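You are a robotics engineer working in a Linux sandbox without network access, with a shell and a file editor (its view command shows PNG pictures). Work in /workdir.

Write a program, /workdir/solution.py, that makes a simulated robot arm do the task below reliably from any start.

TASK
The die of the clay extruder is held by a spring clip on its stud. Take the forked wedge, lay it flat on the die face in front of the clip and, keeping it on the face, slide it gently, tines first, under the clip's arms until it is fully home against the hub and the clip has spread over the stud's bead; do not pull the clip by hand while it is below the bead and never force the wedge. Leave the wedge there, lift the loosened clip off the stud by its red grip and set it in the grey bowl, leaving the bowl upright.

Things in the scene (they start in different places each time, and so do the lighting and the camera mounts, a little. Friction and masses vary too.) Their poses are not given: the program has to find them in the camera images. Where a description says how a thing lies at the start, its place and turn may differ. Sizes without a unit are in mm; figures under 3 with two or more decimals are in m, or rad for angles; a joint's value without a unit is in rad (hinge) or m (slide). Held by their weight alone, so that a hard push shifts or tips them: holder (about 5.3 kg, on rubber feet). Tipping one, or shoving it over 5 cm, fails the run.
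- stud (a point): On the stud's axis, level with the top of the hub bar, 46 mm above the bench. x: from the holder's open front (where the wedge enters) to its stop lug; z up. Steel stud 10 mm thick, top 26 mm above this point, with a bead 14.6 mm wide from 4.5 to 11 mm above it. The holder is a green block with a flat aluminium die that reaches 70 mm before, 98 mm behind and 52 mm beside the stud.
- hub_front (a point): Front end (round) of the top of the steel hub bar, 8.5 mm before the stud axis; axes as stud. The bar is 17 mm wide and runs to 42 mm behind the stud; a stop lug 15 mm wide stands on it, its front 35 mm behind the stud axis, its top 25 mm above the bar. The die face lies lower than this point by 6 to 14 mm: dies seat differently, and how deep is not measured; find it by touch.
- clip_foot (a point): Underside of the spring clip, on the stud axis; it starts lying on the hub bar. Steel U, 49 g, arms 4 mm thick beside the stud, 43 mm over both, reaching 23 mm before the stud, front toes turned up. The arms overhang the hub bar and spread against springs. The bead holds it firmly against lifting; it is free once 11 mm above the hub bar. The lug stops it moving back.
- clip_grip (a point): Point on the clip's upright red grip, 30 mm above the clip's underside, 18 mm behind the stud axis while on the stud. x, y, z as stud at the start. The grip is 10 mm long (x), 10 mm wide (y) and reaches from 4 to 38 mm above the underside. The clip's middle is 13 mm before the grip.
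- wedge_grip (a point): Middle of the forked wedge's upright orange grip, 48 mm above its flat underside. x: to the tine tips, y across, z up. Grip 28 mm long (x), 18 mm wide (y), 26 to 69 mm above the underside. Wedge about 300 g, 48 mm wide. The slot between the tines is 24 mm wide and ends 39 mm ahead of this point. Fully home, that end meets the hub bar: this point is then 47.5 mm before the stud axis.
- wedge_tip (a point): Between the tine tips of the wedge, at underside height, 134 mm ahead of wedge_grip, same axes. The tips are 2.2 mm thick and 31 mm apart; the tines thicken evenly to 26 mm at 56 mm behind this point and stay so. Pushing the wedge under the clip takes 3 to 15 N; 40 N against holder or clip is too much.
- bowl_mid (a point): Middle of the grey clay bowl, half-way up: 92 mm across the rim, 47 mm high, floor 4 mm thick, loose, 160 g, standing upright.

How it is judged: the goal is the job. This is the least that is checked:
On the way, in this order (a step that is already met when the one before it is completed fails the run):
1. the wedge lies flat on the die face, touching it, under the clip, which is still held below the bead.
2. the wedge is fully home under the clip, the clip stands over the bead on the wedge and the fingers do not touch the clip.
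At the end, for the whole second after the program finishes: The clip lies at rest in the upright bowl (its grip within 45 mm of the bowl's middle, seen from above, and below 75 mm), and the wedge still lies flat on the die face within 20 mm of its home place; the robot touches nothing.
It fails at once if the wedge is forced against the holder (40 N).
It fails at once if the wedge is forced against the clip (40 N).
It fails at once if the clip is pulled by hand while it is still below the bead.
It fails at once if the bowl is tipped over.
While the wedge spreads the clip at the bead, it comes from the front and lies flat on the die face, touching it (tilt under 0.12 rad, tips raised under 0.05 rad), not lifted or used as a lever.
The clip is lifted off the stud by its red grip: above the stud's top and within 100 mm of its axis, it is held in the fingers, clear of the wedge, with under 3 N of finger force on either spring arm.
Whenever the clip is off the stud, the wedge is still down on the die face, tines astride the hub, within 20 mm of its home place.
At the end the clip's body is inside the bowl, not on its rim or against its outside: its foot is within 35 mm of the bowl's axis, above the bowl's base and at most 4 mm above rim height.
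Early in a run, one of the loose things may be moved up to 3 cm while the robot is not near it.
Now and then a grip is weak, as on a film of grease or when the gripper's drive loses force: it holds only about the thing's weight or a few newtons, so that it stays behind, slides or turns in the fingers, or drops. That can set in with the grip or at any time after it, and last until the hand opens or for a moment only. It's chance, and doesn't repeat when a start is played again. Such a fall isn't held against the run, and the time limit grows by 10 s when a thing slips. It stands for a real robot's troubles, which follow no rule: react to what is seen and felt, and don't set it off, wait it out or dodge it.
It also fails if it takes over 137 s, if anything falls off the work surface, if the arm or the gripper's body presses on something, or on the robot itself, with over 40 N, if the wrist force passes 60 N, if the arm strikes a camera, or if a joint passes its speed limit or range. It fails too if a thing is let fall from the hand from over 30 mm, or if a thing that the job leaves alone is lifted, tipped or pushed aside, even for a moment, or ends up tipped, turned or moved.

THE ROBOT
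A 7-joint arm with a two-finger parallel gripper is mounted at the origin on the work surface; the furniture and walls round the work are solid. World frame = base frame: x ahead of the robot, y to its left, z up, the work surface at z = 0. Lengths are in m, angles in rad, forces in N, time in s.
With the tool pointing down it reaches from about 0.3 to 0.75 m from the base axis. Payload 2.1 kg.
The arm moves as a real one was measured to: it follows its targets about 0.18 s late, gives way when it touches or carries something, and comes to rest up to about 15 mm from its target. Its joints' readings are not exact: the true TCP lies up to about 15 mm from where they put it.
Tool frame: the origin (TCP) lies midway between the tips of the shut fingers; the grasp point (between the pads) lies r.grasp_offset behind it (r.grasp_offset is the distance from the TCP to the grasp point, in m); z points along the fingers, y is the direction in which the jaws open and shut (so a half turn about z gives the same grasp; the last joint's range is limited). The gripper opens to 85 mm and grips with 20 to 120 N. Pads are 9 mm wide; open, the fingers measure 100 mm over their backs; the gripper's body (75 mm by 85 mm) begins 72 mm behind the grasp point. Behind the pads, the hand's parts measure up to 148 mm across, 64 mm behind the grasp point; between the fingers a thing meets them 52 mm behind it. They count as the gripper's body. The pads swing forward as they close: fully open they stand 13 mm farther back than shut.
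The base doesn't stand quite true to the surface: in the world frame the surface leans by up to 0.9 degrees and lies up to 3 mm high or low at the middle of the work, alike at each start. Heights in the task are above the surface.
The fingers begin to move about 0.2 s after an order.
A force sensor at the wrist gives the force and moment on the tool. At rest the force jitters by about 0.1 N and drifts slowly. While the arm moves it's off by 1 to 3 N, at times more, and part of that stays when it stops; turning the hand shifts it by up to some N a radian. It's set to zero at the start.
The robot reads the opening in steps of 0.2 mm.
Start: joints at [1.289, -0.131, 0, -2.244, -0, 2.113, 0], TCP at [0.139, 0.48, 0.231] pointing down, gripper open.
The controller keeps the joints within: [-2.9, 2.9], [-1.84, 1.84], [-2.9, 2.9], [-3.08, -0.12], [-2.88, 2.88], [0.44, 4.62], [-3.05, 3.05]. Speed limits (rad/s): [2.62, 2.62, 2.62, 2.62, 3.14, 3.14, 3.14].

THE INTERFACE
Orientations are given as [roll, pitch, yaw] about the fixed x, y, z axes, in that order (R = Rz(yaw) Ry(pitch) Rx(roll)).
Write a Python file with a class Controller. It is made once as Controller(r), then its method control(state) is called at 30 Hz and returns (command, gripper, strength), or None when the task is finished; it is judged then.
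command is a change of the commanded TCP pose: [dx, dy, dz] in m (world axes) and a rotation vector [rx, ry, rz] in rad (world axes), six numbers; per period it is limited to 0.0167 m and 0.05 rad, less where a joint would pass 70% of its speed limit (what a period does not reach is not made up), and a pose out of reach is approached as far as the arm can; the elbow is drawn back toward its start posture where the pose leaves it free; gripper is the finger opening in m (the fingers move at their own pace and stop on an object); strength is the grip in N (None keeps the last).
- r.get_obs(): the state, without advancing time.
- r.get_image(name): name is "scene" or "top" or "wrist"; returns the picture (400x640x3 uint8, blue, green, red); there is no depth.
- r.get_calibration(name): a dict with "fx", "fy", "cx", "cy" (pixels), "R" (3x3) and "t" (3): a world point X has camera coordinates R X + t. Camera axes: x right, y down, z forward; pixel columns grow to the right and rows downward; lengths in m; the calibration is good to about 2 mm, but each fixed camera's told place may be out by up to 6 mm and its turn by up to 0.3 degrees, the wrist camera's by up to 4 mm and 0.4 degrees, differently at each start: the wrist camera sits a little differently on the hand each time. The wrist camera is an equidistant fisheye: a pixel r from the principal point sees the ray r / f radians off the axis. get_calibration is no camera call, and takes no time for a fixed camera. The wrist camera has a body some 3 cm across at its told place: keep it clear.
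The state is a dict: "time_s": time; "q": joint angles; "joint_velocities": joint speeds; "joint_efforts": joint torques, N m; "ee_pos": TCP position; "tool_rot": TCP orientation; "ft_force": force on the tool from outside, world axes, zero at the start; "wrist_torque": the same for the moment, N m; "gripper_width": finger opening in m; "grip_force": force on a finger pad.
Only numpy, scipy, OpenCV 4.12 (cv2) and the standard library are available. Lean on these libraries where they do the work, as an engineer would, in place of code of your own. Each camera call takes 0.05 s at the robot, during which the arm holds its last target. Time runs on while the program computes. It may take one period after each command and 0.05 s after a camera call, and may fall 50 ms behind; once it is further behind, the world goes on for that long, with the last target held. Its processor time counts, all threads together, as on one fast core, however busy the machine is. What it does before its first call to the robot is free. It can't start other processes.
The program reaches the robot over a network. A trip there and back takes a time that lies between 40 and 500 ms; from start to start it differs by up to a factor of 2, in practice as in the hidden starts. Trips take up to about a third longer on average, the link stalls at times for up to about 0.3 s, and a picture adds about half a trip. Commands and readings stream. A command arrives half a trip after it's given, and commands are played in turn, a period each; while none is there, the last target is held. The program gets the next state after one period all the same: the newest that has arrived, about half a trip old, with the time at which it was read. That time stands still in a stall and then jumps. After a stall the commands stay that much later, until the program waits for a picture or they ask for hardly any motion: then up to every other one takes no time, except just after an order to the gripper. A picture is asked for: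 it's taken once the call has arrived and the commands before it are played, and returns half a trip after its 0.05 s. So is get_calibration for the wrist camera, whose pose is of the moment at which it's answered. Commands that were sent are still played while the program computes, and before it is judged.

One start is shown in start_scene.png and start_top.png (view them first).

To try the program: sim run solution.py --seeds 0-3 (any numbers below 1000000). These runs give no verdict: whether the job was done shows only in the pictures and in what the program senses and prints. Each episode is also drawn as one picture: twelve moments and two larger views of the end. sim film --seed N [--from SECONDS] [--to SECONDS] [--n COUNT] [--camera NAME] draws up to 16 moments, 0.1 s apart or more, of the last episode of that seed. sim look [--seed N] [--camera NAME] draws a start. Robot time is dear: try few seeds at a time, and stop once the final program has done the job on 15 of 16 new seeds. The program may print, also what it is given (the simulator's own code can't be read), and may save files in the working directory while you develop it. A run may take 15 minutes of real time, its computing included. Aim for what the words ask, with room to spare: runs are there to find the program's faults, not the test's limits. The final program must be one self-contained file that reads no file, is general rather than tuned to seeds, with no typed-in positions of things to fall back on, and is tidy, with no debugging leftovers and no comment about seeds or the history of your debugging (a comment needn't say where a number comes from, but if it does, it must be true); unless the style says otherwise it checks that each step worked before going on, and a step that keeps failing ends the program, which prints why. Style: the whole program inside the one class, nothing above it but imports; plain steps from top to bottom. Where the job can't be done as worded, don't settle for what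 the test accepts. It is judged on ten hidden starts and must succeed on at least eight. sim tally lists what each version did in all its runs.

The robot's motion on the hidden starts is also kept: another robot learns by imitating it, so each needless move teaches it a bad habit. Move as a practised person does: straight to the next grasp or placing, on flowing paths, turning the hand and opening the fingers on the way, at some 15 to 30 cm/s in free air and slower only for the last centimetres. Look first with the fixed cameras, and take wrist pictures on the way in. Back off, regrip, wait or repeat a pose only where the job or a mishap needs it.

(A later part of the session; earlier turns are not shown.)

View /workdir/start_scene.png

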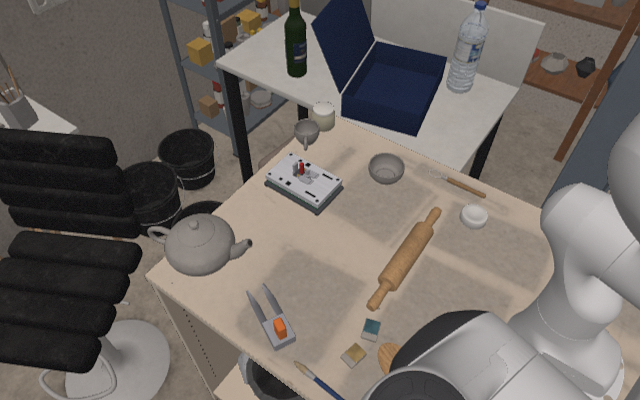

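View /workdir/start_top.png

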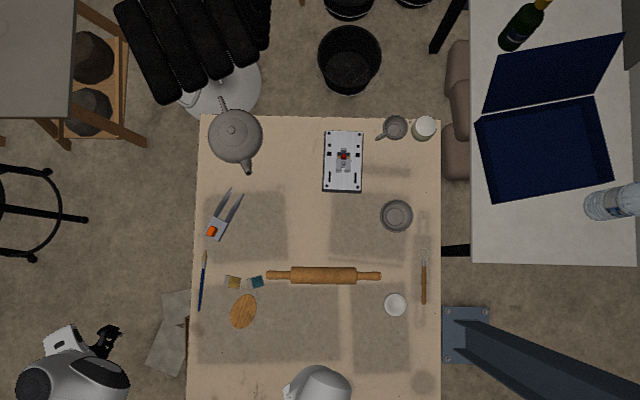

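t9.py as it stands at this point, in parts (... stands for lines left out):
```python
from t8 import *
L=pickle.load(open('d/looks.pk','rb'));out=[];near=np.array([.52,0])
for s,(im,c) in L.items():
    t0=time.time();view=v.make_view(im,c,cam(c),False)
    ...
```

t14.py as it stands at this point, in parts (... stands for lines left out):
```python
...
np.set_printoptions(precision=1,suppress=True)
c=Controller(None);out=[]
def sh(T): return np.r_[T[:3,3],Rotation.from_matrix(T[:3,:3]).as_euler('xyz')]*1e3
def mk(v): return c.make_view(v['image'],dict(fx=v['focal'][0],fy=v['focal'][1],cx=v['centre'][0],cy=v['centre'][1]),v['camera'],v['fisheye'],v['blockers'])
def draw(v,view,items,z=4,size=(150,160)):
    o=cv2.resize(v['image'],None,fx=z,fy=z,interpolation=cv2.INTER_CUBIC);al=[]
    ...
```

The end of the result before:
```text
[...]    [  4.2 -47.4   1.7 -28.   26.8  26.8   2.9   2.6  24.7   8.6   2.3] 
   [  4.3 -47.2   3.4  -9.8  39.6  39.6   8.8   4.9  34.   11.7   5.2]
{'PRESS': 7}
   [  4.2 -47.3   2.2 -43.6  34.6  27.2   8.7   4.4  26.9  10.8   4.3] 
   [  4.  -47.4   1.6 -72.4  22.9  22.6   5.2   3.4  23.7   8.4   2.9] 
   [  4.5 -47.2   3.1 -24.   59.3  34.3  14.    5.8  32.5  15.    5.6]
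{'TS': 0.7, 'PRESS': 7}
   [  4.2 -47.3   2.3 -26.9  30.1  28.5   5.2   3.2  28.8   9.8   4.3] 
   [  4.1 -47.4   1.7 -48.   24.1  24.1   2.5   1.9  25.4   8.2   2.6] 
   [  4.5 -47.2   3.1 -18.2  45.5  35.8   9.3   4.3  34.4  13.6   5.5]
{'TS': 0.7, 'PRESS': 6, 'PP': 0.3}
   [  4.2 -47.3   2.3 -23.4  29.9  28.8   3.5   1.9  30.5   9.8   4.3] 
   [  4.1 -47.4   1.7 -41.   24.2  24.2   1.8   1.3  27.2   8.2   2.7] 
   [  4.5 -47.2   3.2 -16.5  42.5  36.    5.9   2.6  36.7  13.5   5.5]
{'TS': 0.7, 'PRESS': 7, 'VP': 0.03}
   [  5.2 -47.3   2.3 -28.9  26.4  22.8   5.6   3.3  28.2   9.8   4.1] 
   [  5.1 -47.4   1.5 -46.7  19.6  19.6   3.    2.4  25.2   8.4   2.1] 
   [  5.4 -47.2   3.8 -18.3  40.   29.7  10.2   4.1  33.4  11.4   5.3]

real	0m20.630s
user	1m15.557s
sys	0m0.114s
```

```bash
cd /workdir; python3 - <<'E'
s=open('solution.py').read()
a=s.index("    # ------------------------------------------------------------------ the job");b=s.index("    # ------------------------------------------------------------------ moving the arm")
s=s[:a]+'''    # ------------------------------------------------------------------ the job

    def job(self):
        self.survey()
        yield from self.reach_over_wedge()

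        for _ in range(6):
            if (yield from self.take_wedge()) and (yield from self.lay_wedge()) and (yield from self.push_wedge()):
                yield from self.leave_wedge()
                if self.clip_is_free():
                    break
            if not self.gripping:
                yield from self.return_to_wedge()
        else:
            raise RuntimeError("the wedge could not be brought home under the clip")

        for _ in range(5):
            if (yield from self.take_clip()) and (yield from self.carry_clip()):
                yield from self.set_clip_down()
            else:
                yield from self.return_to_clip()
            if self.clip_is_in_bowl():
                print("Done: the clip is in the bowl.")
                return
        raise RuntimeError("the clip could not be brought into the bowl")

    def survey(self):
        """Find the holder, the wedge and the bowl in the top picture."""
        self.reference = self.commanded = self.hand
        self.wrist_lens = self.robot.get_calibration("wrist")
        self.mount = np.linalg.inv(self.hand) @ self.camera_pose(self.wrist_lens)
        self.top = self.look_from_top()
        self.die = self.find_die(self.top, self.WORK_MIDDLE, 0.35, np.arange(-1.5, 1.5, 0.06))
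        self.wedge = self.find_wedge(self.top, self.WORK_MIDDLE, 0.42, np.arange(-np.pi, np.pi, 0.06))
        self.bowl = self.find_bowl(self.top, self.WORK_MIDDLE, 0.34)
        for name, pose in (("holder", self.die), ("wedge", self.wedge), ("bowl", self.bowl)):
            if pose is None:
                raise RuntimeError(f"the {name} is not to be seen from the top camera")
        self.room = self.room_behind(self.die)
        self.bowl_from_die = self.bowl[:3, 3] - self.die[:3, 3]

    def reach_over_wedge(self):
        """Move over the wedge and measure it with the wrist camera."""
        above = self.raised(self.hand_at(self.wedge, self.WEDGE_HOLD), 0.07)
        halfway = self.shifted(self.hand, self.difference(above, self.hand) / 2)
        halfway[:2, 3] *= max(1, 0.36 / np.linalg.norm(halfway[:2, 3]))      # keeps clear of the arm's own base
        self.opening = 0.055
        yield from self.move((halfway, self.FAST), (above, self.FAST))
        yield from self.look()
        wedge = self.find_wedge(self.view, self.wedge[:3, 3], 0.08, self.heading(self.wedge) + np.arange(-0.6, 0.6, 0.03))
        if wedge is None:
            raise RuntimeError("the wedge is not to be seen from above it")
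        self.wedge = self.wedge_rest = wedge
        self.bench = wedge[2, 3]

    def take_wedge(self):
        if not self.gripping:
            self.gripping = yield from self.grasp(self.hand_at(self.wedge, self.WEDGE_HOLD), 0.042, self.WEDGE_GRIP)
            self.in_hand = np.linalg.inv(self.hand) @ self.wedge
            self.in_hand[1, 3] = 0       # the jaws centre the grip
        return self.gripping

    def lay_wedge(self):
        """Carry the wedge to the holder's front, look at both, and lower it until it is felt on the die."""
        if self.tines_under_clip():
            yield from self.move((self.holding(self.sliding_pose(self.progress())), self.SLOW), laden=True)
            yield from self.look()
            self.measure_wedge_and_die()
            return True

        wedge = self.hand @ self.in_hand
        front = self.level(self.apply(self.die, [-0.05 - self.TIP, 0, 0]), self.bench + 0.072, self.heading(self.die))
        # Draw it back as it rises, where there is room: its tines may lie under something.
        behind = -self.apply(np.linalg.inv(wedge), front[:3, 3])[0]
        back = np.clip(min(behind, self.room_behind(wedge) + self.HEEL - 0.045), 0, 0.05)
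        clear = self.raised(wedge @ self.pose([-back, 0, 0]), 0.025)
        aloft = self.level(clear[:3, 3], max(clear[2, 3], front[2, 3]), self.heading(clear))
        legs = (self.holding(clear), self.NEAR), (self.holding(aloft), self.FAST), (self.holding(front), self.FAST)
        if (yield from self.move(*legs, until=self.hand_is_empty, laden=True)):
            yield from self.look()
        if self.hand_is_empty():
            return self.slip("the wedge slipped out on the way")
        if not self.measure_wedge_and_die():
            yield from self.put_wedge_back()
            return self.slip("the wedge had slid or turned in the fingers")
        return (yield from self.lower_wedge())

    def lower_wedge(self):
        laid = self.sliding_pose(-0.031 - self.TIP)
        hand = self.holding(laid)
        legs = (self.raised(hand, 0.018), self.NEAR), (self.raised(hand, 0.006), self.SLOW), (self.raised(hand, -0.02), 0.018)
        touching = self.feeler(below=hand[2, 3] + 0.012)
        untouched = yield from self.move(*legs, until=lambda: touching() or self.hand_is_empty(), laden=True)
        if self.hand_is_empty():
            return self.slip("the wedge slipped out over the die")
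        if untouched:
            return self.mishap("the wedge was not felt on the die")
        tips = [self.TIP, 0, 0]
        self.die = self.raised(self.die, self.apply(self.hand @ self.in_hand, tips)[2] - self.apply(laid, tips)[2])
        return True

    def push_wedge(self):
        """Slide the wedge along the die, lightly pressed onto it, until it stops at the hub."""
        along, up = self.die[:3, 0], self.die[:3, 2]
        goal, speed, push, recent = self.progress(), 0, 0, []
        unloaded = self.force @ along
        self.restart_at(self.holding(self.sliding_pose(goal)))
        while True:
            now = self.progress()
            push += 0.35 * (max(unloaded - self.force @ along, 0) - push)
            recent = (recent + [(self.state["time_s"], now)])[-9:]
            stalled = recent[-1][0] - recent[0][0] > 0.15 and now - recent[0][1] < 0.0006
            home = now > self.HOME - 0.008 and stalled and push > 5
            slipped = abs(self.state["gripper_width"] - self.WEDGE_GRIP) > 0.005
            if home or slipped or push > self.PUSH_LIMIT or goal > self.HOME + 0.09:
                break
            careful = now + self.HEEL < -self.room or now > self.HOME - 0.02 or push > 12
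            speed += np.clip((0.022 if careful else 0.038) - speed, -0.004, 0.004)
            goal += speed * self.PERIOD
            place = min(goal, now + 0.4 * speed)        # the readings are late
            wedge = self.sliding_pose(place)
            # The arm's spring gives the push. The tilt that comes with it is only half made up for, so that the
            # tines do not leap when the clip snaps over the bead.
            thrust = self.wrench(-0.45 * push * along, self.apply(wedge, [0.08, 0, 0.012]))
            support = self.apply(wedge, [(max(self.DIE_FRONT - place, self.HEEL) + self.TIP) / 2, 0, 0])
            self.load = self.wedge_weight(wedge) + self.wrench(self.PRESS * up, support) + thrust
            lead = goal - place + along @ (self.give @ self.jacobian.T @ thrust)[:3]
            self.add_trim(self.holding(self.sliding_pose(now)), ignore=(along, up))
            yield self.command(self.holding(wedge), extra=np.r_[lead * along, 0, 0, 0], speed=np.r_[speed * along, 0, 0, 0])

        yield from self.relax()
        if slipped:
            return self.slip("the grip on the wedge gave way")
        if not home:
            yield from self.move((self.holding(self.sliding_pose(now - 0.02)), self.SLOW), laden=True)
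            yield from self.wait(0.5)
            return self.mishap(f"the wedge stuck {1000 * (self.HOME - now):.0f} mm short of home, at {push:.0f} N")
        return True

    def leave_wedge(self):
        """Let go of the wedge, move over the clip's grip and look."""
        self.last_seen = self.hand[:3, 3]
        yield from self.release(0.04)
        above = self.raised(self.hand_at(self.die, self.CLIP_HOLD), self.THICK + 0.04)
        yield from self.move((self.raised(self.hand, 0.048), self.NEAR), (above, self.NEAR))
        self.opening = 0.028
        yield from self.look()

    def clip_is_free(self):
        """Whether the last picture shows the wedge flat and home, and the clip standing on it above the bead."""
        home, on_wedge = self.pose([self.HOME, 0, 0]), self.pose([0, 0, self.THICK])
        view = self.hidden_by(self.view, self.wedge_model, self.die @ home)
        die, found = self.locate(view, self.die_model, [self.die], [0.005] * 3 + [0.02] * 3)
        if found < 0.4:
            raise RuntimeError("the die is not to be seen from above it")
        self.die = die
        view = self.hidden_by(self.view, self.clip_model, die @ on_wedge)
        wedge, found = self.locate(view, self.wedge_model, [die @ home @ self.pose([-x, 0, 0]) for x in np.arange(0, 0.02, 0.004)],
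                                   [0.004, 0.003, 1e-4, 1e-3, 1e-3, 0.04], reach=3)
        if found < 0.4 or self.apply(np.linalg.inv(die), wedge[:3, 3])[0] < self.HOME - 0.002:
            return self.mishap("the wedge is not seen to be home")
        self.clip, found = self.locate(self.view, self.clip_model, [die @ self.pose([0, 0, z]) for z in (self.depth, self.THICK)],
                                       [0.002, 0.001, 0.001, 0.01, 0.02, 0.05], reach=1.5)
        if found < 0.4 or self.apply(np.linalg.inv(die), self.clip[:3, 3])[2] < self.THICK - 0.004:
            return self.mishap("the clip is not seen to stand on the wedge")
        return True

    def take_clip(self):
        hold = self.clip_hold()
        self.in_hand = np.linalg.inv(hold) @ self.clip
        if np.linalg.norm((hold - self.hand)[:2, 3]) > 0.02:
            yield from self.move((self.raised(hold, max(0.05, self.hand[2, 3] - hold[2, 3])), self.FAST))
        self.gripping = yield from self.grasp(hold, 0.028, self.CLIP_GRIP)
        return self.gripping

    def carry_clip(self):
        """Lift the clip straight up until it clears the wedge's grip, carry it over the bowl and look."""
        self.bowl = self.level(self.die[:3, 3] + self.bowl_from_die, self.bench, 0)
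        self.turn = self.free_turn()
        lifted = self.raised(self.hand, max(0.03, self.die[2, 3] + 0.11 - self.hand[2, 3]))
        above = self.clip_over_bowl(0.075)
        across = self.shifted(lifted, self.difference(above, lifted) * [0.6, 0.6, 0, 0.6, 0.6, 0.6])
        legs = (self.raised(self.hand, 0.02), self.SLOW), (lifted, self.NEAR), (across, self.FAST), (above, self.FAST)
        if (yield from self.move(*legs, until=self.hand_is_empty)):
            yield from self.look()
        if self.hand_is_empty():
            return self.slip("the clip slipped out on the way")
        self.measure_bowl(self.hidden_by(self.view, self.clip_model, self.hand @ self.in_hand))
        return True

    def set_clip_down(self):
        """Lower the clip until it is felt in the bowl, let go, rise and look."""
        legs = (self.clip_over_bowl(0.058), self.NEAR), (self.clip_over_bowl(0.036), self.NEAR), (self.clip_over_bowl(0.014), 0.028)
        yield from self.move(*legs, until=self.feeler(below=self.clip_over_bowl(0.05)[2, 3]))
        yield from self.relax()
        yield from self.release(0.028)
        yield from self.move((self.raised(self.hand, 0.075), self.NEAR))
        yield from self.look()
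        self.measure_bowl(self.view)
        self.clip = self.find_clip(self.bowl[:3, 3], 0.12)
        if self.clip is None:
            raise RuntimeError("the clip is not to be seen after it was set down")

    def clip_is_in_bowl(self):
        middle = self.apply(self.clip, self.CLIP_MIDDLE) - self.bowl[:3, 3]
        return np.linalg.norm(middle[:2]) < 0.025 and middle[2] < 0.055

    # ------------------------------------------------------------------ after a mishap

    @staticmethod
    def mishap(what):
        print("Mishap:", what)
        return False

    def slip(self, what):
        self.gripping, self.last_seen = False, self.hand[:3, 3]
        return self.mishap(what)

    def put_wedge_back(self):
        rest = self.holding(self.wedge_rest)
        yield from self.move((self.raised(rest, 0.075), self.FAST), (self.raised(rest, 0.03), self.NEAR), laden=True)
        yield from self.wait(0.5)
        yield from self.move((self.raised(rest, -0.015), 0.03), until=self.feeler(below=rest[2, 3] + 0.03), laden=True)
        yield from self.relax()

    def look_for_lost(self, opening, find, what):
        """Open the hand, move over the place where a thing was last held, and look for it from there or from higher up."""
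        self.load = np.zeros(6)
        yield from self.brake()
        if not self.hand_is_empty():
            yield from self.release(max(0.015 + self.state["gripper_width"], 0.028))
        for height in (0.135, 0.24):
            above = self.hand_at(self.level(self.last_seen, self.bench + height, self.heading(self.die)), (0, 0, 0))
            yield from self.move((self.raised(self.reference, max(0, above[2, 3] - self.reference[2, 3])), self.NEAR), (above, self.FAST))
            self.opening = opening
            yield from self.look()
            thing = find(self.last_seen, 2 * height)
            if thing is not None:
                return thing
        raise RuntimeError(f"the {what} was lost and is not to be seen lying in a way that it can be taken")

    def return_to_wedge(self):
        self.wedge = yield from self.look_for_lost(0.055, self.find_fallen_wedge, "wedge")
        above = self.hand_at(self.wedge, self.WEDGE_HOLD) @ self.pose([0, 0, -0.07])
        if np.linalg.norm(self.difference(above, self.hand) * [1, 1, 0, 0.2, 0.2, 0.05]) > 0.04:
            yield from self.move((above, self.FAST))
            yield from self.look()
            self.wedge, _ = self.locate(self.view, self.wedge_model, [self.wedge], [0.01] * 3 + [0.05] * 3, reach=12)

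    def return_to_clip(self):
        self.clip = yield from self.look_for_lost(0.028, self.find_clip, "clip")
        on_stud = self.apply(np.linalg.inv(self.die), self.clip[:3, 3])
        if np.linalg.norm(on_stud[:2]) < 0.01 and on_stud[2] < self.depth + 0.006:
            raise RuntimeError("the clip is back below the bead, and must not be pulled")
        if not self.clip_is_in_bowl() and np.linalg.norm((self.clip_hold() - self.hand)[:2, 3]) > 0.02:
            yield from self.move((self.raised(self.clip_hold(), max(0.05, self.bench + 0.125 - self.clip_hold()[2, 3])), self.FAST))
            yield from self.look()
            self.clip, _ = self.locate(self.view, self.clip_model, [self.clip], [0.004] * 3 + [0.05] * 3, reach=9)

    # ------------------------------------------------------------------ holding things

    def hand_at(self, thing, point):
        """The hand pointing down at a point of a thing, with its jaws along the thing's x axis."""
        return thing @ self.pose(point, [np.pi / np.sqrt(2), np.pi / np.sqrt(2), 0])

    def holding(self, thing):
        """Where the hand is when the thing that it holds has this pose."""
        return thing @ np.linalg.inv(self.in_hand)

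    def hand_is_empty(self):
        return self.state["gripper_width"] < 0.003

    def grasp(self, hold, height, width):
        """Come down on a grip from a height along its axis, close, and tell whether it is firmly held."""
        yield from self.move((hold @ self.pose([0, 0, -height]), self.NEAR), (hold, self.SLOW))
        if np.linalg.norm(self.apply(np.linalg.inv(hold), self.hand[:3, 3])[:2]) > 0.003:
            yield from self.settle(hold)
        self.opening = 0
        firm = lambda: self.state["grip_force"] > 0.5 * self.STRENGTH
        yield from self.wait(1.8, until=lambda: firm() or self.hand_is_empty())
        return firm() and abs(self.state["gripper_width"] - width) < 0.003 or self.slip("the fingers got no firm hold")

    def release(self, opening):
        self.opening, self.gripping = opening, False
        yield from self.wait(1.5, until=lambda: self.state["gripper_width"] > opening - 0.01)

    def feeler(self, below):
        """A test for whether the held thing has come down on something, once the hand is below a height."""
        hanging = self.force[2]
        return lambda: self.force[2] > hanging + 2.5 and self.hand[2, 3] < below

    def progress(self):
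        """The place of the held wedge along the die."""
        return self.apply(np.linalg.inv(self.die) @ self.hand, self.in_hand[:3, 3])[0]

    def tines_under_clip(self):
        wedge = np.linalg.inv(self.die) @ self.hand @ self.in_hand
        tips = self.apply(wedge, [self.TIP, 0, 0])
        return tips[0] > -0.02 and abs(tips[1]) < 0.012 and abs(tips[2]) < 0.015 and abs(self.heading(wedge)) < 0.25

    def sliding_pose(self, place):
        """The wedge on the die at a place along it. It lies flat, unless its heel has to clear something behind."""
        overlap = -(place + self.HEEL) - self.room
        rise = np.interp(overlap, [-0.005, 0.008, 0.02], [0.032, 0.045, 0.05]) - (self.HUB_HEIGHT - self.depth)
        pitch = max(0.005, rise / (self.TIP - self.HEEL))
        return self.die @ self.pose([place + self.TIP, 0, 0], [0, pitch, 0]) @ self.pose([-self.TIP, 0, 0])

    def wrench(self, force, point):
        return np.r_[force, np.cross(point - self.reference[:3, 3], force)]

    def wedge_weight(self, wedge):
        return self.wrench([0, 0, -self.WEDGE_WEIGHT], self.apply(wedge, [0.03, 0, 0.015]))

    def clip_hold(self):
        """The hand on the clip's red grip: along the grip if the clip stands, across it if the clip has fallen over."""
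        if self.clip[2, 2] > 0.7:
            hold = self.hand_at(self.clip, self.CLIP_HOLD)
        else:
            point, grip = self.apply(self.clip, [self.CLIP_HOLD[0], 0, 0.03]), self.clip[:3, 2]
            hold = self.hand_at(self.level(point, point[2] - 0.004, np.arctan2(grip[0], -grip[1])), (0, 0, 0))
        last_joint = np.angle(np.exp(1j * (np.arctan2(hold[1, 3], hold[0, 3]) - self.heading(hold))))
        return hold if -2.85 < last_joint < 0.3 else hold @ self.pose(rotvec=[0, 0, np.pi])

    def clip_over_bowl(self, height):
        """The hand with the clip's middle over the bowl's, and the clip's lowest point at a height above the bench."""
        hand = self.hand_at(self.level((0, 0), 0, self.turn), (0, 0, 0))
        clip = hand @ self.in_hand
        lowest = self.apply(clip, self.clip_model[0])[:, 2].min() - 0.004
        return self.pose(self.bowl[:3, 3] + np.r_[-self.apply(clip, self.CLIP_MIDDLE)[:2], height - lowest]) @ hand

'''+s[b:]

s=s.replace("    TS,PP,VP=1,0,.04\n","")
s=s.replace("""    WEDGE_WEIGHT, PRESS, PUSH_LIMIT = 3.0, 4.0, 27.0
""","""    WEDGE_GRIP, CLIP_GRIP = 0.0255, 0.0065                      # the opening as it reads with the pads pressed in
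    CLIP_MIDDLE = (0.005, 0, 0.004)
    WEDGE_WEIGHT, PRESS, PUSH_LIMIT, STRENGTH = 3.0, 4.5, 20.0, 80.0
    WORK_MIDDLE = np.array([0.52, 0])       # of the arm's reach; the first search spreads from here
""")
s=s.replace("        self.opening, self.strength = 0.085, 80\n","        self.opening, self.gripping, self.mount_checked, self.depth = 0.085, False, False, None\n").replace("self.opening, self.strength","self.opening, self.STRENGTH")
s=s.replace('''    def compliance(self):
        return self.give @ self.jacobian.T

''','').replace("extra=0, least_speed=None","extra=0, speed=None").replace("        speed = self.difference(reference, self.reference) / self.PERIOD if least_speed is None else least_speed\n","        if speed is None:\n            speed = self.difference(reference, self.reference) / self.PERIOD\n")
s=s.replace("until=lambda: False, each=lambda: None):","until=lambda: False, laden=False):").replace('''        self.restart_at(self.hand)
        start = self.reference
''','''        start = self.reference
''').replace('''            each()
''','''            if laden:
                self.load = self.wedge_weight(self.reference @ self.in_hand)
''')
s=s.replace('''    def wait(self, seconds''','''    def brake(self):
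        for speed in np.linspace(self.speed, 0 * self.speed, 8)[1:]:
            yield self.command(self.shifted(self.reference, speed * self.PERIOD))

    def wait(self, seconds''')
s=s.replace('''self.hand)
            yield from self.move((goal, self.SLOW))''','''self.hand)
            self.restart_at(self.hand)
            yield from self.move((goal, self.SLOW))''')
s=s.replace('''        self.read(self.robot.get_obs())
''','''        self.read(self.robot.get_obs())
        self.restart_at(self.hand)
''')
s=s.replace('''        return self.make_view(image, self.wrist_lens, self.hand @ self.mount, True, self.placed(self.hand @ tips, self.model([], parts)[2]))
''','''        view = self.make_view(image, self.wrist_lens, self.hand @ self.mount, True)
        self.view = self.hidden_by(view, self.model([], parts), self.hand @ tips)

    def hidden_by(self, view, model, pose):
        """The same view, with what lies behind a thing left out."""
        return {**view, "blockers": view["blockers"] + self.placed(pose, model[2])}
''').replace("camera, fisheye, blockers=()):","camera, fisheye):").replace('"blockers": list(blockers)}','"blockers": []}')

a=s.index("    def find_die(");b=s.index("    def blobs(")
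s=s[:a]+'''    def find_die(self, view, near, within, headings, guesses=()):
        guesses = [self.level(point, self.HUB_HEIGHT - 0.01, heading) @ self.pose([-self.CLIP_HOLD[0], 0, 0])
                   for point in self.blobs(view, "red", 0.07, near, within)[:3] for heading in headings] + list(guesses)
        die, found = self.locate(view, self.die_model, guesses, [0.01] * 3 + [0.03, 0.03, 0.05])
        return die if found > 0.5 else None

    def find_wedge(self, view, near, within, headings):
        guesses = [self.level(point, 0, heading) for point in self.blobs(view, "orange", 0.055, near, within)[:2] for heading in headings]
        wedge, found = self.locate(view, self.wedge_model, guesses, [0.01] * 3 + [0.012, 0.012, 0.05])
        return wedge if found > 0.45 else None

    def find_bowl(self, view, near, within, bench=0):
        """The bowl is a ring of its rim's size that is darker than the even bench around it."""
        step, margin = 0.002, 28
        axis = np.arange(-within - margin * step, within + margin * step, step)
        grid = np.stack(np.meshgrid(near[0] + axis, near[1] + axis, [bench + 0.047], indexing="ij"), -1)[:, :, 0]
        red = self.sample(view["smooth"], self.project(view, grid))[..., 2]
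        red[~self.in_sight(view, grid.reshape(-1, 3)).reshape(red.shape)] = np.nan
        size, score = len(axis) - 2 * margin, 0
        for angle in np.linspace(0, 2 * np.pi, 40, endpoint=False):
            corners = margin + np.round(np.outer([0.041, 0.050, 0.056], [np.cos(angle), np.sin(angle)]) / step).astype(int)
            inside, outside, beyond = (red[i:i + size, j:j + size] for i, j in corners)
            score = score + np.nan_to_num(np.clip(outside - inside, -1, 1) - 0.7 * np.clip(abs(outside - beyond), 0, 1))
        i, j = np.unravel_index(score.argmax(), score.shape)
        guess = self.level(grid[i + margin, j + margin], bench, 0)
        bowl, found = self.locate(view, self.bowl_model, [guess], [0.005, 0.005] + [1e-4] * 4, reach=1.5)
        return bowl if found > 0.4 else None

    def find_resting(self, model, colour, grip, near, within, tilts, supports, good):
        """A thing with a coloured grip, at any heading, in one of some tilts (the likeliest first), on one of some heights."""
        best, best_found = None, good - 0.2
        for tilt in tilts:
            tilted = self.pose(rotvec=[*tilt, 0])
            rise = self.apply(tilted, grip)[2] - self.apply(tilted, model[0])[:, 2].min()
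            for support in supports:
                guesses = [self.level(point, support + rise, heading) @ tilted @ self.pose(-np.array(grip))
                           for point in self.blobs(self.view, colour, support + rise, near, within)[:1]
                           for heading in np.arange(-np.pi, np.pi, 0.12)]
                thing, found = self.locate(self.view, model, guesses, [0.006] * 3 + [0.08] * 3, reach=6)
                if found > best_found:
                    best, best_found = thing, found
            if best_found > good:
                break
        return best

    def supports_at(self, colour, near, within):
        """The heights on which a thing with a coloured grip may rest: the bench, or what is under its grip."""
        heights = [self.bench]
        for point in self.blobs(self.view, colour, self.bench + 0.06, near, within)[:1]:
            if np.all(abs(self.apply(np.linalg.inv(self.die), point)[:2] - [0.014, 0]) < [0.12, 0.075]):
                heights += [self.die[2, 3], self.die[2, 3] + self.THICK]
            if np.linalg.norm(point[:2] - self.bowl[:2, 3]) < 0.05:
                heights = [self.bench + 0.025] + heights
        return heights

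    def find_fallen_wedge(self, near, within):
        tilts = [(0, 0), (0, -0.15), (0, -0.3), (0, 0.15), (0, -0.45), (0, 0.3), (0.3, 0), (-0.3, 0), (0.3, -0.3), (-0.3, -0.3)]
        supports = self.supports_at("orange", near, within)[:2]
        return self.find_resting(self.wedge_model, "orange", (0, 0, 0.055), near, within, tilts, supports, 0.72)

    def find_clip(self, near, within):
        tilts = [(0, 0), (0, 0.4), (0, -0.4), (0.4, 0), (-0.4, 0), (1.95, 0), (-1.95, 0), (0, 1.85)]
        return self.find_resting(self.clip_model, "red", (0.018, 0, 0.026), near, within, tilts, self.supports_at("red", near, within), 0.75)

    def measure_wedge_and_die(self):
        """Where the die is, how deep it seats below the hub, and whether the wedge still sits well in the fingers."""
        hold = self.pose(self.WEDGE_HOLD)
        guesses = [self.hand @ self.in_hand @ hold @ self.pose([0, 0, -drop], [roll, 0, 0]) @ np.linalg.inv(hold)
                   for roll in np.arange(-0.3, 0.31, 0.1) for drop in (0, 0.006, 0.012, 0.018)]
        wedge, found = self.locate(self.view, self.wedge_model, guesses, [0.001, 0.004, 0.004, 0.05, 0.01, 0.02])
        view = self.hidden_by(self.view, self.wedge_model, wedge)
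        die = self.find_die(view, self.die[:3, 3], 0.09, self.heading(self.die) + np.arange(-0.15, 0.16, 0.03), [self.die])
        if die is None:
            raise RuntimeError("the die is not to be seen from the holder's front")
        self.die = die
        if self.depth is None:
            clip, _ = self.locate(view, self.clip_model, [die @ self.pose([0, 0, z]) for z in np.arange(0.005, 0.0151, 0.002)],
                                  [0.0005, 0.0005, 0.004, 1e-4, 1e-4, 0.02], reach=0)
            self.depth = np.clip(self.apply(np.linalg.inv(die), clip[:3, 3])[2], 0.006, 0.014)
        if found < 0.5:
            return False
        self.in_hand = np.linalg.inv(self.hand) @ wedge
        off_hold = self.difference(self.holding(np.eye(4)), self.hand_at(np.eye(4), self.WEDGE_HOLD))
        return np.all(abs(off_hold[1:4]) < [0.009, 0.016, 0.3])

    def measure_bowl(self, view):
        bowl = self.find_bowl(view, self.bowl[:3, 3], 0.055, self.bench)
        if bowl is None:
            raise RuntimeError("the bowl is not to be seen from above it")
        self.bowl, self.bowl_from_die = bowl, bowl[:3, 3] - self.die[:3, 3]

    def lane(self, start, lengths, half_width, height):
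        """Points of a level strip along a pose's x axis, and their pixels in the top picture."""
        along, across = np.meshgrid(lengths, np.linspace(-half_width, half_width, 19), indexing="ij")
        points = self.apply(start, np.stack([along, across, 0 * along], -1))
        points[..., 2] = height
        return points, self.project(self.top, points)

    def room_behind(self, thing):
        """How far behind a thing's origin a lane as wide as the wedge is free of wooden tools and the bowl."""
        back = np.arange(0.025, 0.25, 0.001)
        points, pixels = self.lane(thing, -back, 0.027, 0.025)
        hue, saturation, value = np.moveaxis(self.sample(self.top["hsv"], pixels), 2, 0)
        wood = ((hue > 10) & (hue < 23) & (saturation > 115) & (value > 50)).astype(np.uint8)
        blocked = cv2.morphologyEx(wood, cv2.MORPH_OPEN, np.ones((15, 3))) > 0
        blocked |= np.linalg.norm(points[..., :2] - self.bowl[:2, 3], axis=-1) < 0.046
        return back[blocked.any(1)].min(initial=0.25)

    def free_turn(self):
        """A heading for the clip in the bowl at which the top picture shows nothing beside the fingers' linkage."""
        headings = self.heading(self.die) + np.array([0, 0.4, -0.4, 0.8, -0.8, -1.2])
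        clutter = []
        for heading in headings:
            _, pixels = self.lane(self.level(self.top_bowl, 0, heading), np.arange(0.06, 0.09, 0.003), 0.027, 0.07)
            red = self.sample(self.top["smooth"], pixels)[..., 2]
            clutter.append(max(np.ptp(red), 2.5))
        return headings[np.argmin(clutter)]

'''+s[b:]
s=s.replace("        self.bowl_from_die = self.bowl[:3, 3] - self.die[:3, 3]\n","        self.bowl_from_die = self.bowl[:3, 3] - self.die[:3, 3]\n        self.turn = self.free_turn()\n").replace("        self.turn = self.free_turn()\n        lifted","        lifted").replace("self.level(self.top_bowl, 0","self.level(self.bowl[:3, 3], 0")
a=s.index("    def visible(");b=s.index("    def outline(")
s=s[:a]+'''    def visible(self, view, model, pose):
        """The model's edge points, and their directions, that the camera can see."""
        seen = self.in_sight(self.hidden_by(view, model, pose), self.apply(pose, model[0]))
        return model[0][seen], model[1][seen]

    def in_sight(self, view, points):
        """Which points are in the picture, with no solid between them and the camera."""
        rays = view["camera"][:3, 3] - points
        pixels = self.project(view, points)
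        seen = np.all((pixels > 2) & (pixels < np.array(view["hsv"].shape[1::-1]) - 3), axis=1)
        for planes in view["blockers"]:
            slope = rays @ planes[:, :3].T + 1e-12
            crossing = -(points @ planes[:, :3].T + planes[:, 3] + 0.0003) / slope
            seen &= np.where(slope < 0, crossing, 0).max(1) > np.where(slope > 0, crossing, 1).min(1)
        return seen

'''+s[b:]
open('solution.py','w').write(s)
w=open('wrap.txt').read()
w=w.replace("set_clip_in_bowl","carry_clip set_clip_down put_wedge_back").replace("if v is view]","if v['image'] is view['image'] and v['camera'] is view['camera']]").replace("v['image']=image;","v['image']=image;")
w=w.replace("        if T is not None:\n","        if T is not None:\n            view_i=None\n")
w=w.replace("    def locate(","""    def look(s):
        yield from Base.look(s); s.V[-1]['blockers']=s.view['blockers']
    def locate(""")
w=w.replace("            print('log',","""            P=[l for l in s.L if l['phase']=='push_wedge']
            if P:
                W=np.array([np.linalg.inv(l['die'])@l['hand']@l['inh'] for l in P]);Fx=np.array([-l['st']['ft_force']@l['die'][:3,0] for l in P]);m=W[:,0,3]<-.07
                print('PUSH beadF %.1f pitch %.0f..%.0f |y| %.1f tipz %.1f..%.1f end %.1f'%(Fx[m].max(initial=0),-W[:,2,0].max()*1e3,-W[:,2,0].min()*1e3,abs(W[:,1,3]).max()*1e3,(W@[.134,0,0,1])[:,2].min()*1e3,(W@[.134,0,0,1])[:,2].max()*1e3,W[-1,0,3]*1e3),'bowlF %.1f'%max([l['st']['ft_force'][2] for l in s.L if 'clip' in l['phase']]+[0]),'turn %.2f'%(s.turn-s.heading(s.die)))
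            print('log',""")
open('wrap.txt','w').write(w)
E
sed -i "s/,v\['fisheye'\],v\['blockers'\])/,v['fisheye'])|{'blockers':v['blockers']}/" t14.py
cat > t16.py <<'E'
from t14 import *
L=pickle.load(open('d/looks.pk','rb'))
for s,(im,cal) in L.items():
    c.top=v=c.make_view(im,cal,c.camera_pose(cal),False);c.die=c.find_die(v,c.WORK_MIDDLE,.35,np.arange(-1.5,1.5,.06));c.bowl=c.find_bowl(v,c.WORK_MIDDLE,.34);w=c.find_wedge(v,c.WORK_MIDDLE,.42,np.arange(-np.pi,np.pi,.06))
    a=c.heading(c.die);print(s,'room %.0f exp %.0f'%(c.room_behind(c.die)*1e3,(c.die[0,3]-.342-.027*abs(np.sin(a)))/np.cos(a)*1e3),'y %.0f'%(1e3*c.apply(c.die,[-.17,0,0])[1]),'wroom %.0f'%(c.room_behind(w)*1e3),c.bowl[:2,3]*1e3,'turn %.1f'%(c.free_turn()-a),end='\n' if s%2 else '  |  ')
E
python3 t16.py; sh go.sh 0
```

```text
0 room 193 exp 190 y 73 wroom 250 [475.5 240. ] turn 0.0  |  1 room 183 exp 180 y 23 wroom 250 [ 441.8 -136.4] turn 0.0
2 room 250 exp 262 y 119 wroom 250 [455.  220.3] turn 0.0  |  3 room 228 exp 216 y -127 wroom 250 [412.3 268.2] turn 0.0
4 room 250 exp 300 y 44 wroom 144 [443.8 -95.3] turn 0.0  |  5 room 250 exp 275 y -25 wroom 75 [ 583.2 -244.9] turn 0.0
6 room 250 exp 248 y 74 wroom 61 [ 545.  -202.6] turn 0.0  |  7 room 199 exp 196 y 88 wroom 250 [ 477.5 -271.9] turn 0.0
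8 room 177 exp 175 y -20 wroom 115 [ 438.5 -175. ] turn 0.0  |  9 room 250 exp 262 y -20 wroom 76 [548.3 140. ] turn 0.0
10 room 216 exp 216 y -47 wroom 250 [424.4 164.8] turn 0.0  |  11 room 250 exp 266 y 45 wroom 250 [512.2 146.5] turn 0.0
12 room 240 exp 151 y 175 wroom 61 [439.3 286.1] turn 0.0  |  13 room 230 exp 226 y 65 wroom 132 [537.2 266.6] turn 0.8
14 room 214 exp 212 y 29 wroom 250 [387.3 289. ] turn 0.0  |  15 room 250 exp 310 y 13 wroom 74 [451.5 188. ] turn 0.0
16 room 228 exp 226 y 26 wroom 91 [400.6 258.9] turn 0.0  |  17 room 250 exp 308 y -26 wroom 222 [529.3 182.1] turn -0.4
18 room 250 exp 298 y 129 wroom 139 [ 517.4 -173.8] turn 0.0  |  19 room 184 exp 167 y 143 wroom 250 [ 477.9 -121.7] turn 0.0
20 room 250 exp 286 y 8 wroom 188 [ 504.6 -198.4] turn 0.0  |  21 room 235 exp 232 y 44 wroom 250 [518.3 188.3] turn -0.4
22 room 199 exp 187 y -143 wroom 250 [493.  287.6] turn 0.0  |  23 room 226 exp 224 y 81 wroom 250 [ 398.2 -221.4] turn 0.0
24 room 250 exp 247 y 44 wroom 85 [ 498.1 -262.4] turn 0.0  |  25 room 165 exp 163 y 16 wroom 70 [444.7 181.1] turn 0.0
26 room 209 exp 207 y -15 wroom 250 [454.5 187.3] turn 0.0  |  27 room 250 exp 267 y -31 wroom 142 [ 408.7 -225.9] turn 0.0
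28 room 250 exp 259 y 12 wroom 250 [540.2 121.2] turn 0.0  |  29 room 202 exp 200 y 24 wroom 140 [ 475.5 -192.2] turn 0.0
30 room 179 exp 178 y -40 wroom 88 [410.  192.5] turn 0.0  |  31 room 250 exp 283 y 0 wroom 250 [512.8 239. ] turn 0.4
32 room 139 exp 137 y -72 wroom 66 [ 427.5 -227.8] turn 0.0  |  33 room 179 exp 164 y 137 wroom 250 [ 424.2 -217.2] turn 0.0
34 room 199 exp 195 y 57 wroom 250 [459.8 279.4] turn 0.0  |  35 room 182 exp 180 y -69 wroom 250 [471.1 130. ] turn 0.0
36 room 234 exp 233 y -78 wroom 95 [ 445.2 -204.7] turn 0.0  |  37 room 173 exp 167 y 76 wroom 93 [426.2 296.8] turn 0.0
38 room 250 exp 290 y -25 wroom 117 [ 455.  -267.3] turn 0.0  |  39 room 213 exp 211 y 3 wroom 78 [394.3 278.3] turn 0.0
40 room 250 exp 256 y 67 wroom 156 [ 401.5 -196.7] turn 0.0  |  41 room 250 exp 264 y 39 wroom 250 [527.9 241.8] turn 0.0
42 room 179 exp 177 y -107 wroom 87 [ 469.7 -221.1] turn 0.0  |  43 room 233 exp 232 y -58 wroom 83 [442.5 228.1] turn 0.0
44 room 179 exp 177 y -112 wroom 118 [ 451.9 -275.6] turn 0.0  |  45 room 167 exp 166 y 20 wroom 113 [ 439.9 -215.1] turn 0.0
46 room 185 exp 184 y -102 wroom 250 [488.1 138. ] turn 0.0  |  47 room 182 exp 179 y 74 wroom 70 [475.8 170.6] turn 0.0
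48 room 236 exp 235 y 38 wroom 120 [415.  286.1] turn 0.0  |  49 room 158 exp 156 y 13 wroom 64 [442.8 207.2] turn 0.0
50 room 232 exp 229 y -33 wroom 178 [ 463.1 -123.2] turn 0.0  |  51 room 202 exp 199 y -19 wroom 147 [ 404.7 -205.5] turn 0.0
52 room 223 exp 221 y 82 wroom 250 [ 451.8 -230.4] turn 0.0  |  53 room 153 exp 140 y -140 wroom 136 [ 447.7 -267.4] turn 0.0
54 room 207 exp 204 y 23 wroom 250 [397.5 198.6] turn 0.0  |  55 room 250 exp 244 y 79 wroom 250 [ 553.1 -269.9] turn 0.0
56 room 147 exp 297 y -84 wroom 194 [ 481.7 -150.4] turn 0.4  |  57 room 250 exp 288 y 59 wroom 96 [ 529.9 -249.8] turn 0.0
58 room 149 exp 146 y 35 wroom 250 [422.5 161. ] turn 0.0  |  59 room 200 exp 185 y 134 wroom 97 [485.4 273.7] turn 0.0
60 room 250 exp 157 y -190 wroom 63 [401.3 148.1] turn 0.0  |  61 room 149 exp 148 y -90 wroom 144 [ 437.  -204.3] turn 0.0
62 room 237 exp 234 y 69 wroom 250 [ 529.8 -216.2] turn 0.0  |  63 room 221 exp 220 y -74 wroom 250 [530.9 252.5] turn 0.8
64 room 204 exp 190 y 104 wroom 84 [389.9 202.2] turn 0.0  |  65 room 164 exp 161 y 39 wroom 250 [439.5 274.6] turn 0.0
66 room 250 exp 295 y -69 wroom 119 [ 405.7 -180.8] turn 0.0  |  67 room 215 exp 214 y -55 wroom 250 [429.7 218. ] turn 0.0
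68 room 175 exp 173 y -9 wroom 106 [ 458.6 -128.1] turn 0.0  |  69 room 227 exp 224 y -8 wroom 129 [500.4 284. ] turn 0.0
70 room 250 exp 256 y -93 wroom 210 [ 478.7 -178. ] turn 0.0  |  71 room 187 exp 185 y 35 wroom 250 [443.1 253. ] turn 0.0
72 room 202 exp 199 y 64 wroom 67 [498.  237.4] turn 0.0  |  73 room 168 exp 154 y -148 wroom 89 [ 458.7 -248.7] turn 0.0
74 room 250 exp 269 y -28 wroom 180 [ 514.1 -269.7] turn 0.0  |  75 room 182 exp 181 y -82 wroom 101 [462.3 193.4] turn 0.0
76 room 250 exp 254 y -61 wroom 109 [520.9 189.2] turn 0.8  |  77 room 250 exp 252 y -5 wroom 173 [402.2 214.2] turn 0.0
78 room 250 exp 268 y -5 wroom 121 [503.8 290. ] turn 0.0  |  79 room 250 exp 301 y 127 wroom 163 [405. 233.] turn 0.0
seed 0: ran (29.71 s, 0.47 s of it while the program computed)
  peaks (forces smoothed over 0.04 s; joint_speed as a share of its limit): {'wrist_N': 12.62, 'joint_speed': 0.41}
  printed:
        die [ 531.6   23.    36.    -0.     0.  -295.7] 0.97
        wedge [ 400.6 -213.5   -0.    -0.     0.   707.3] 0.88
        bowl [475.5 240.1  -0.    0.   -0.   -0. ] 1.00
    [0.0] reach_over_wedge
        fingers [-0.1 -1.5 -7.  -0.   0.  -0. ] 1.00
        wedge [ 413.1 -206.5   -0.9  -14.4  -28.8  684.2] 0.78
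    [4.9] take_wedge
    [7.2] lay_wedge
        wedge [ 356.9   80.5   76.2    5.5   -3.9 -295.1] 0.77
        die [ 539.    21.6   40.9  -12.3  -27.5 -291.2] 0.97
        clip [ 538.6   21.6   53.5  -12.   -27.6 -300.2] 0.78
    [12.0] push_wedge
    [16.3] leave_wedge
        die [ 538.2   19.6   34.4   -7.8  -23.4 -292.9] 1.00
        wedge [-47.4   1.   -0.    0.2  -9.8   4.5] 0.79
        clip [ 0.8 -1.5 34.8 37.5 23.   4.2] 0.84
    [19.0] take_clip
    [20.9] carry_clip
        bowl [484.3 241.5  -0.9   0.   -0.    0. ] 0.92
    [23.7] set_clip_down
        bowl [489.6 240.7  -0.9  -0.   -0.    0. ] 0.84
        clip [ 482.2  244.1   25.2  -58.9   30.5 -290.4] 0.98
        clip [ 482.2  244.2   25.2  -58.3   30.1 -290. ] 0.98
    Done: the clip is in the bowl.
    PUSH beadF 11.7 pitch -18..27 |y| 2.4 tipz -3.1..-0.1 end -47.6 bowlF 10.6 turn -0.00
    log 532_23 room 0.19300000000000014 depth 0.012570664670332448 t 27.325
seed 0 drawn, picture: /workdir/pics/film_8_0.png
1 run
```

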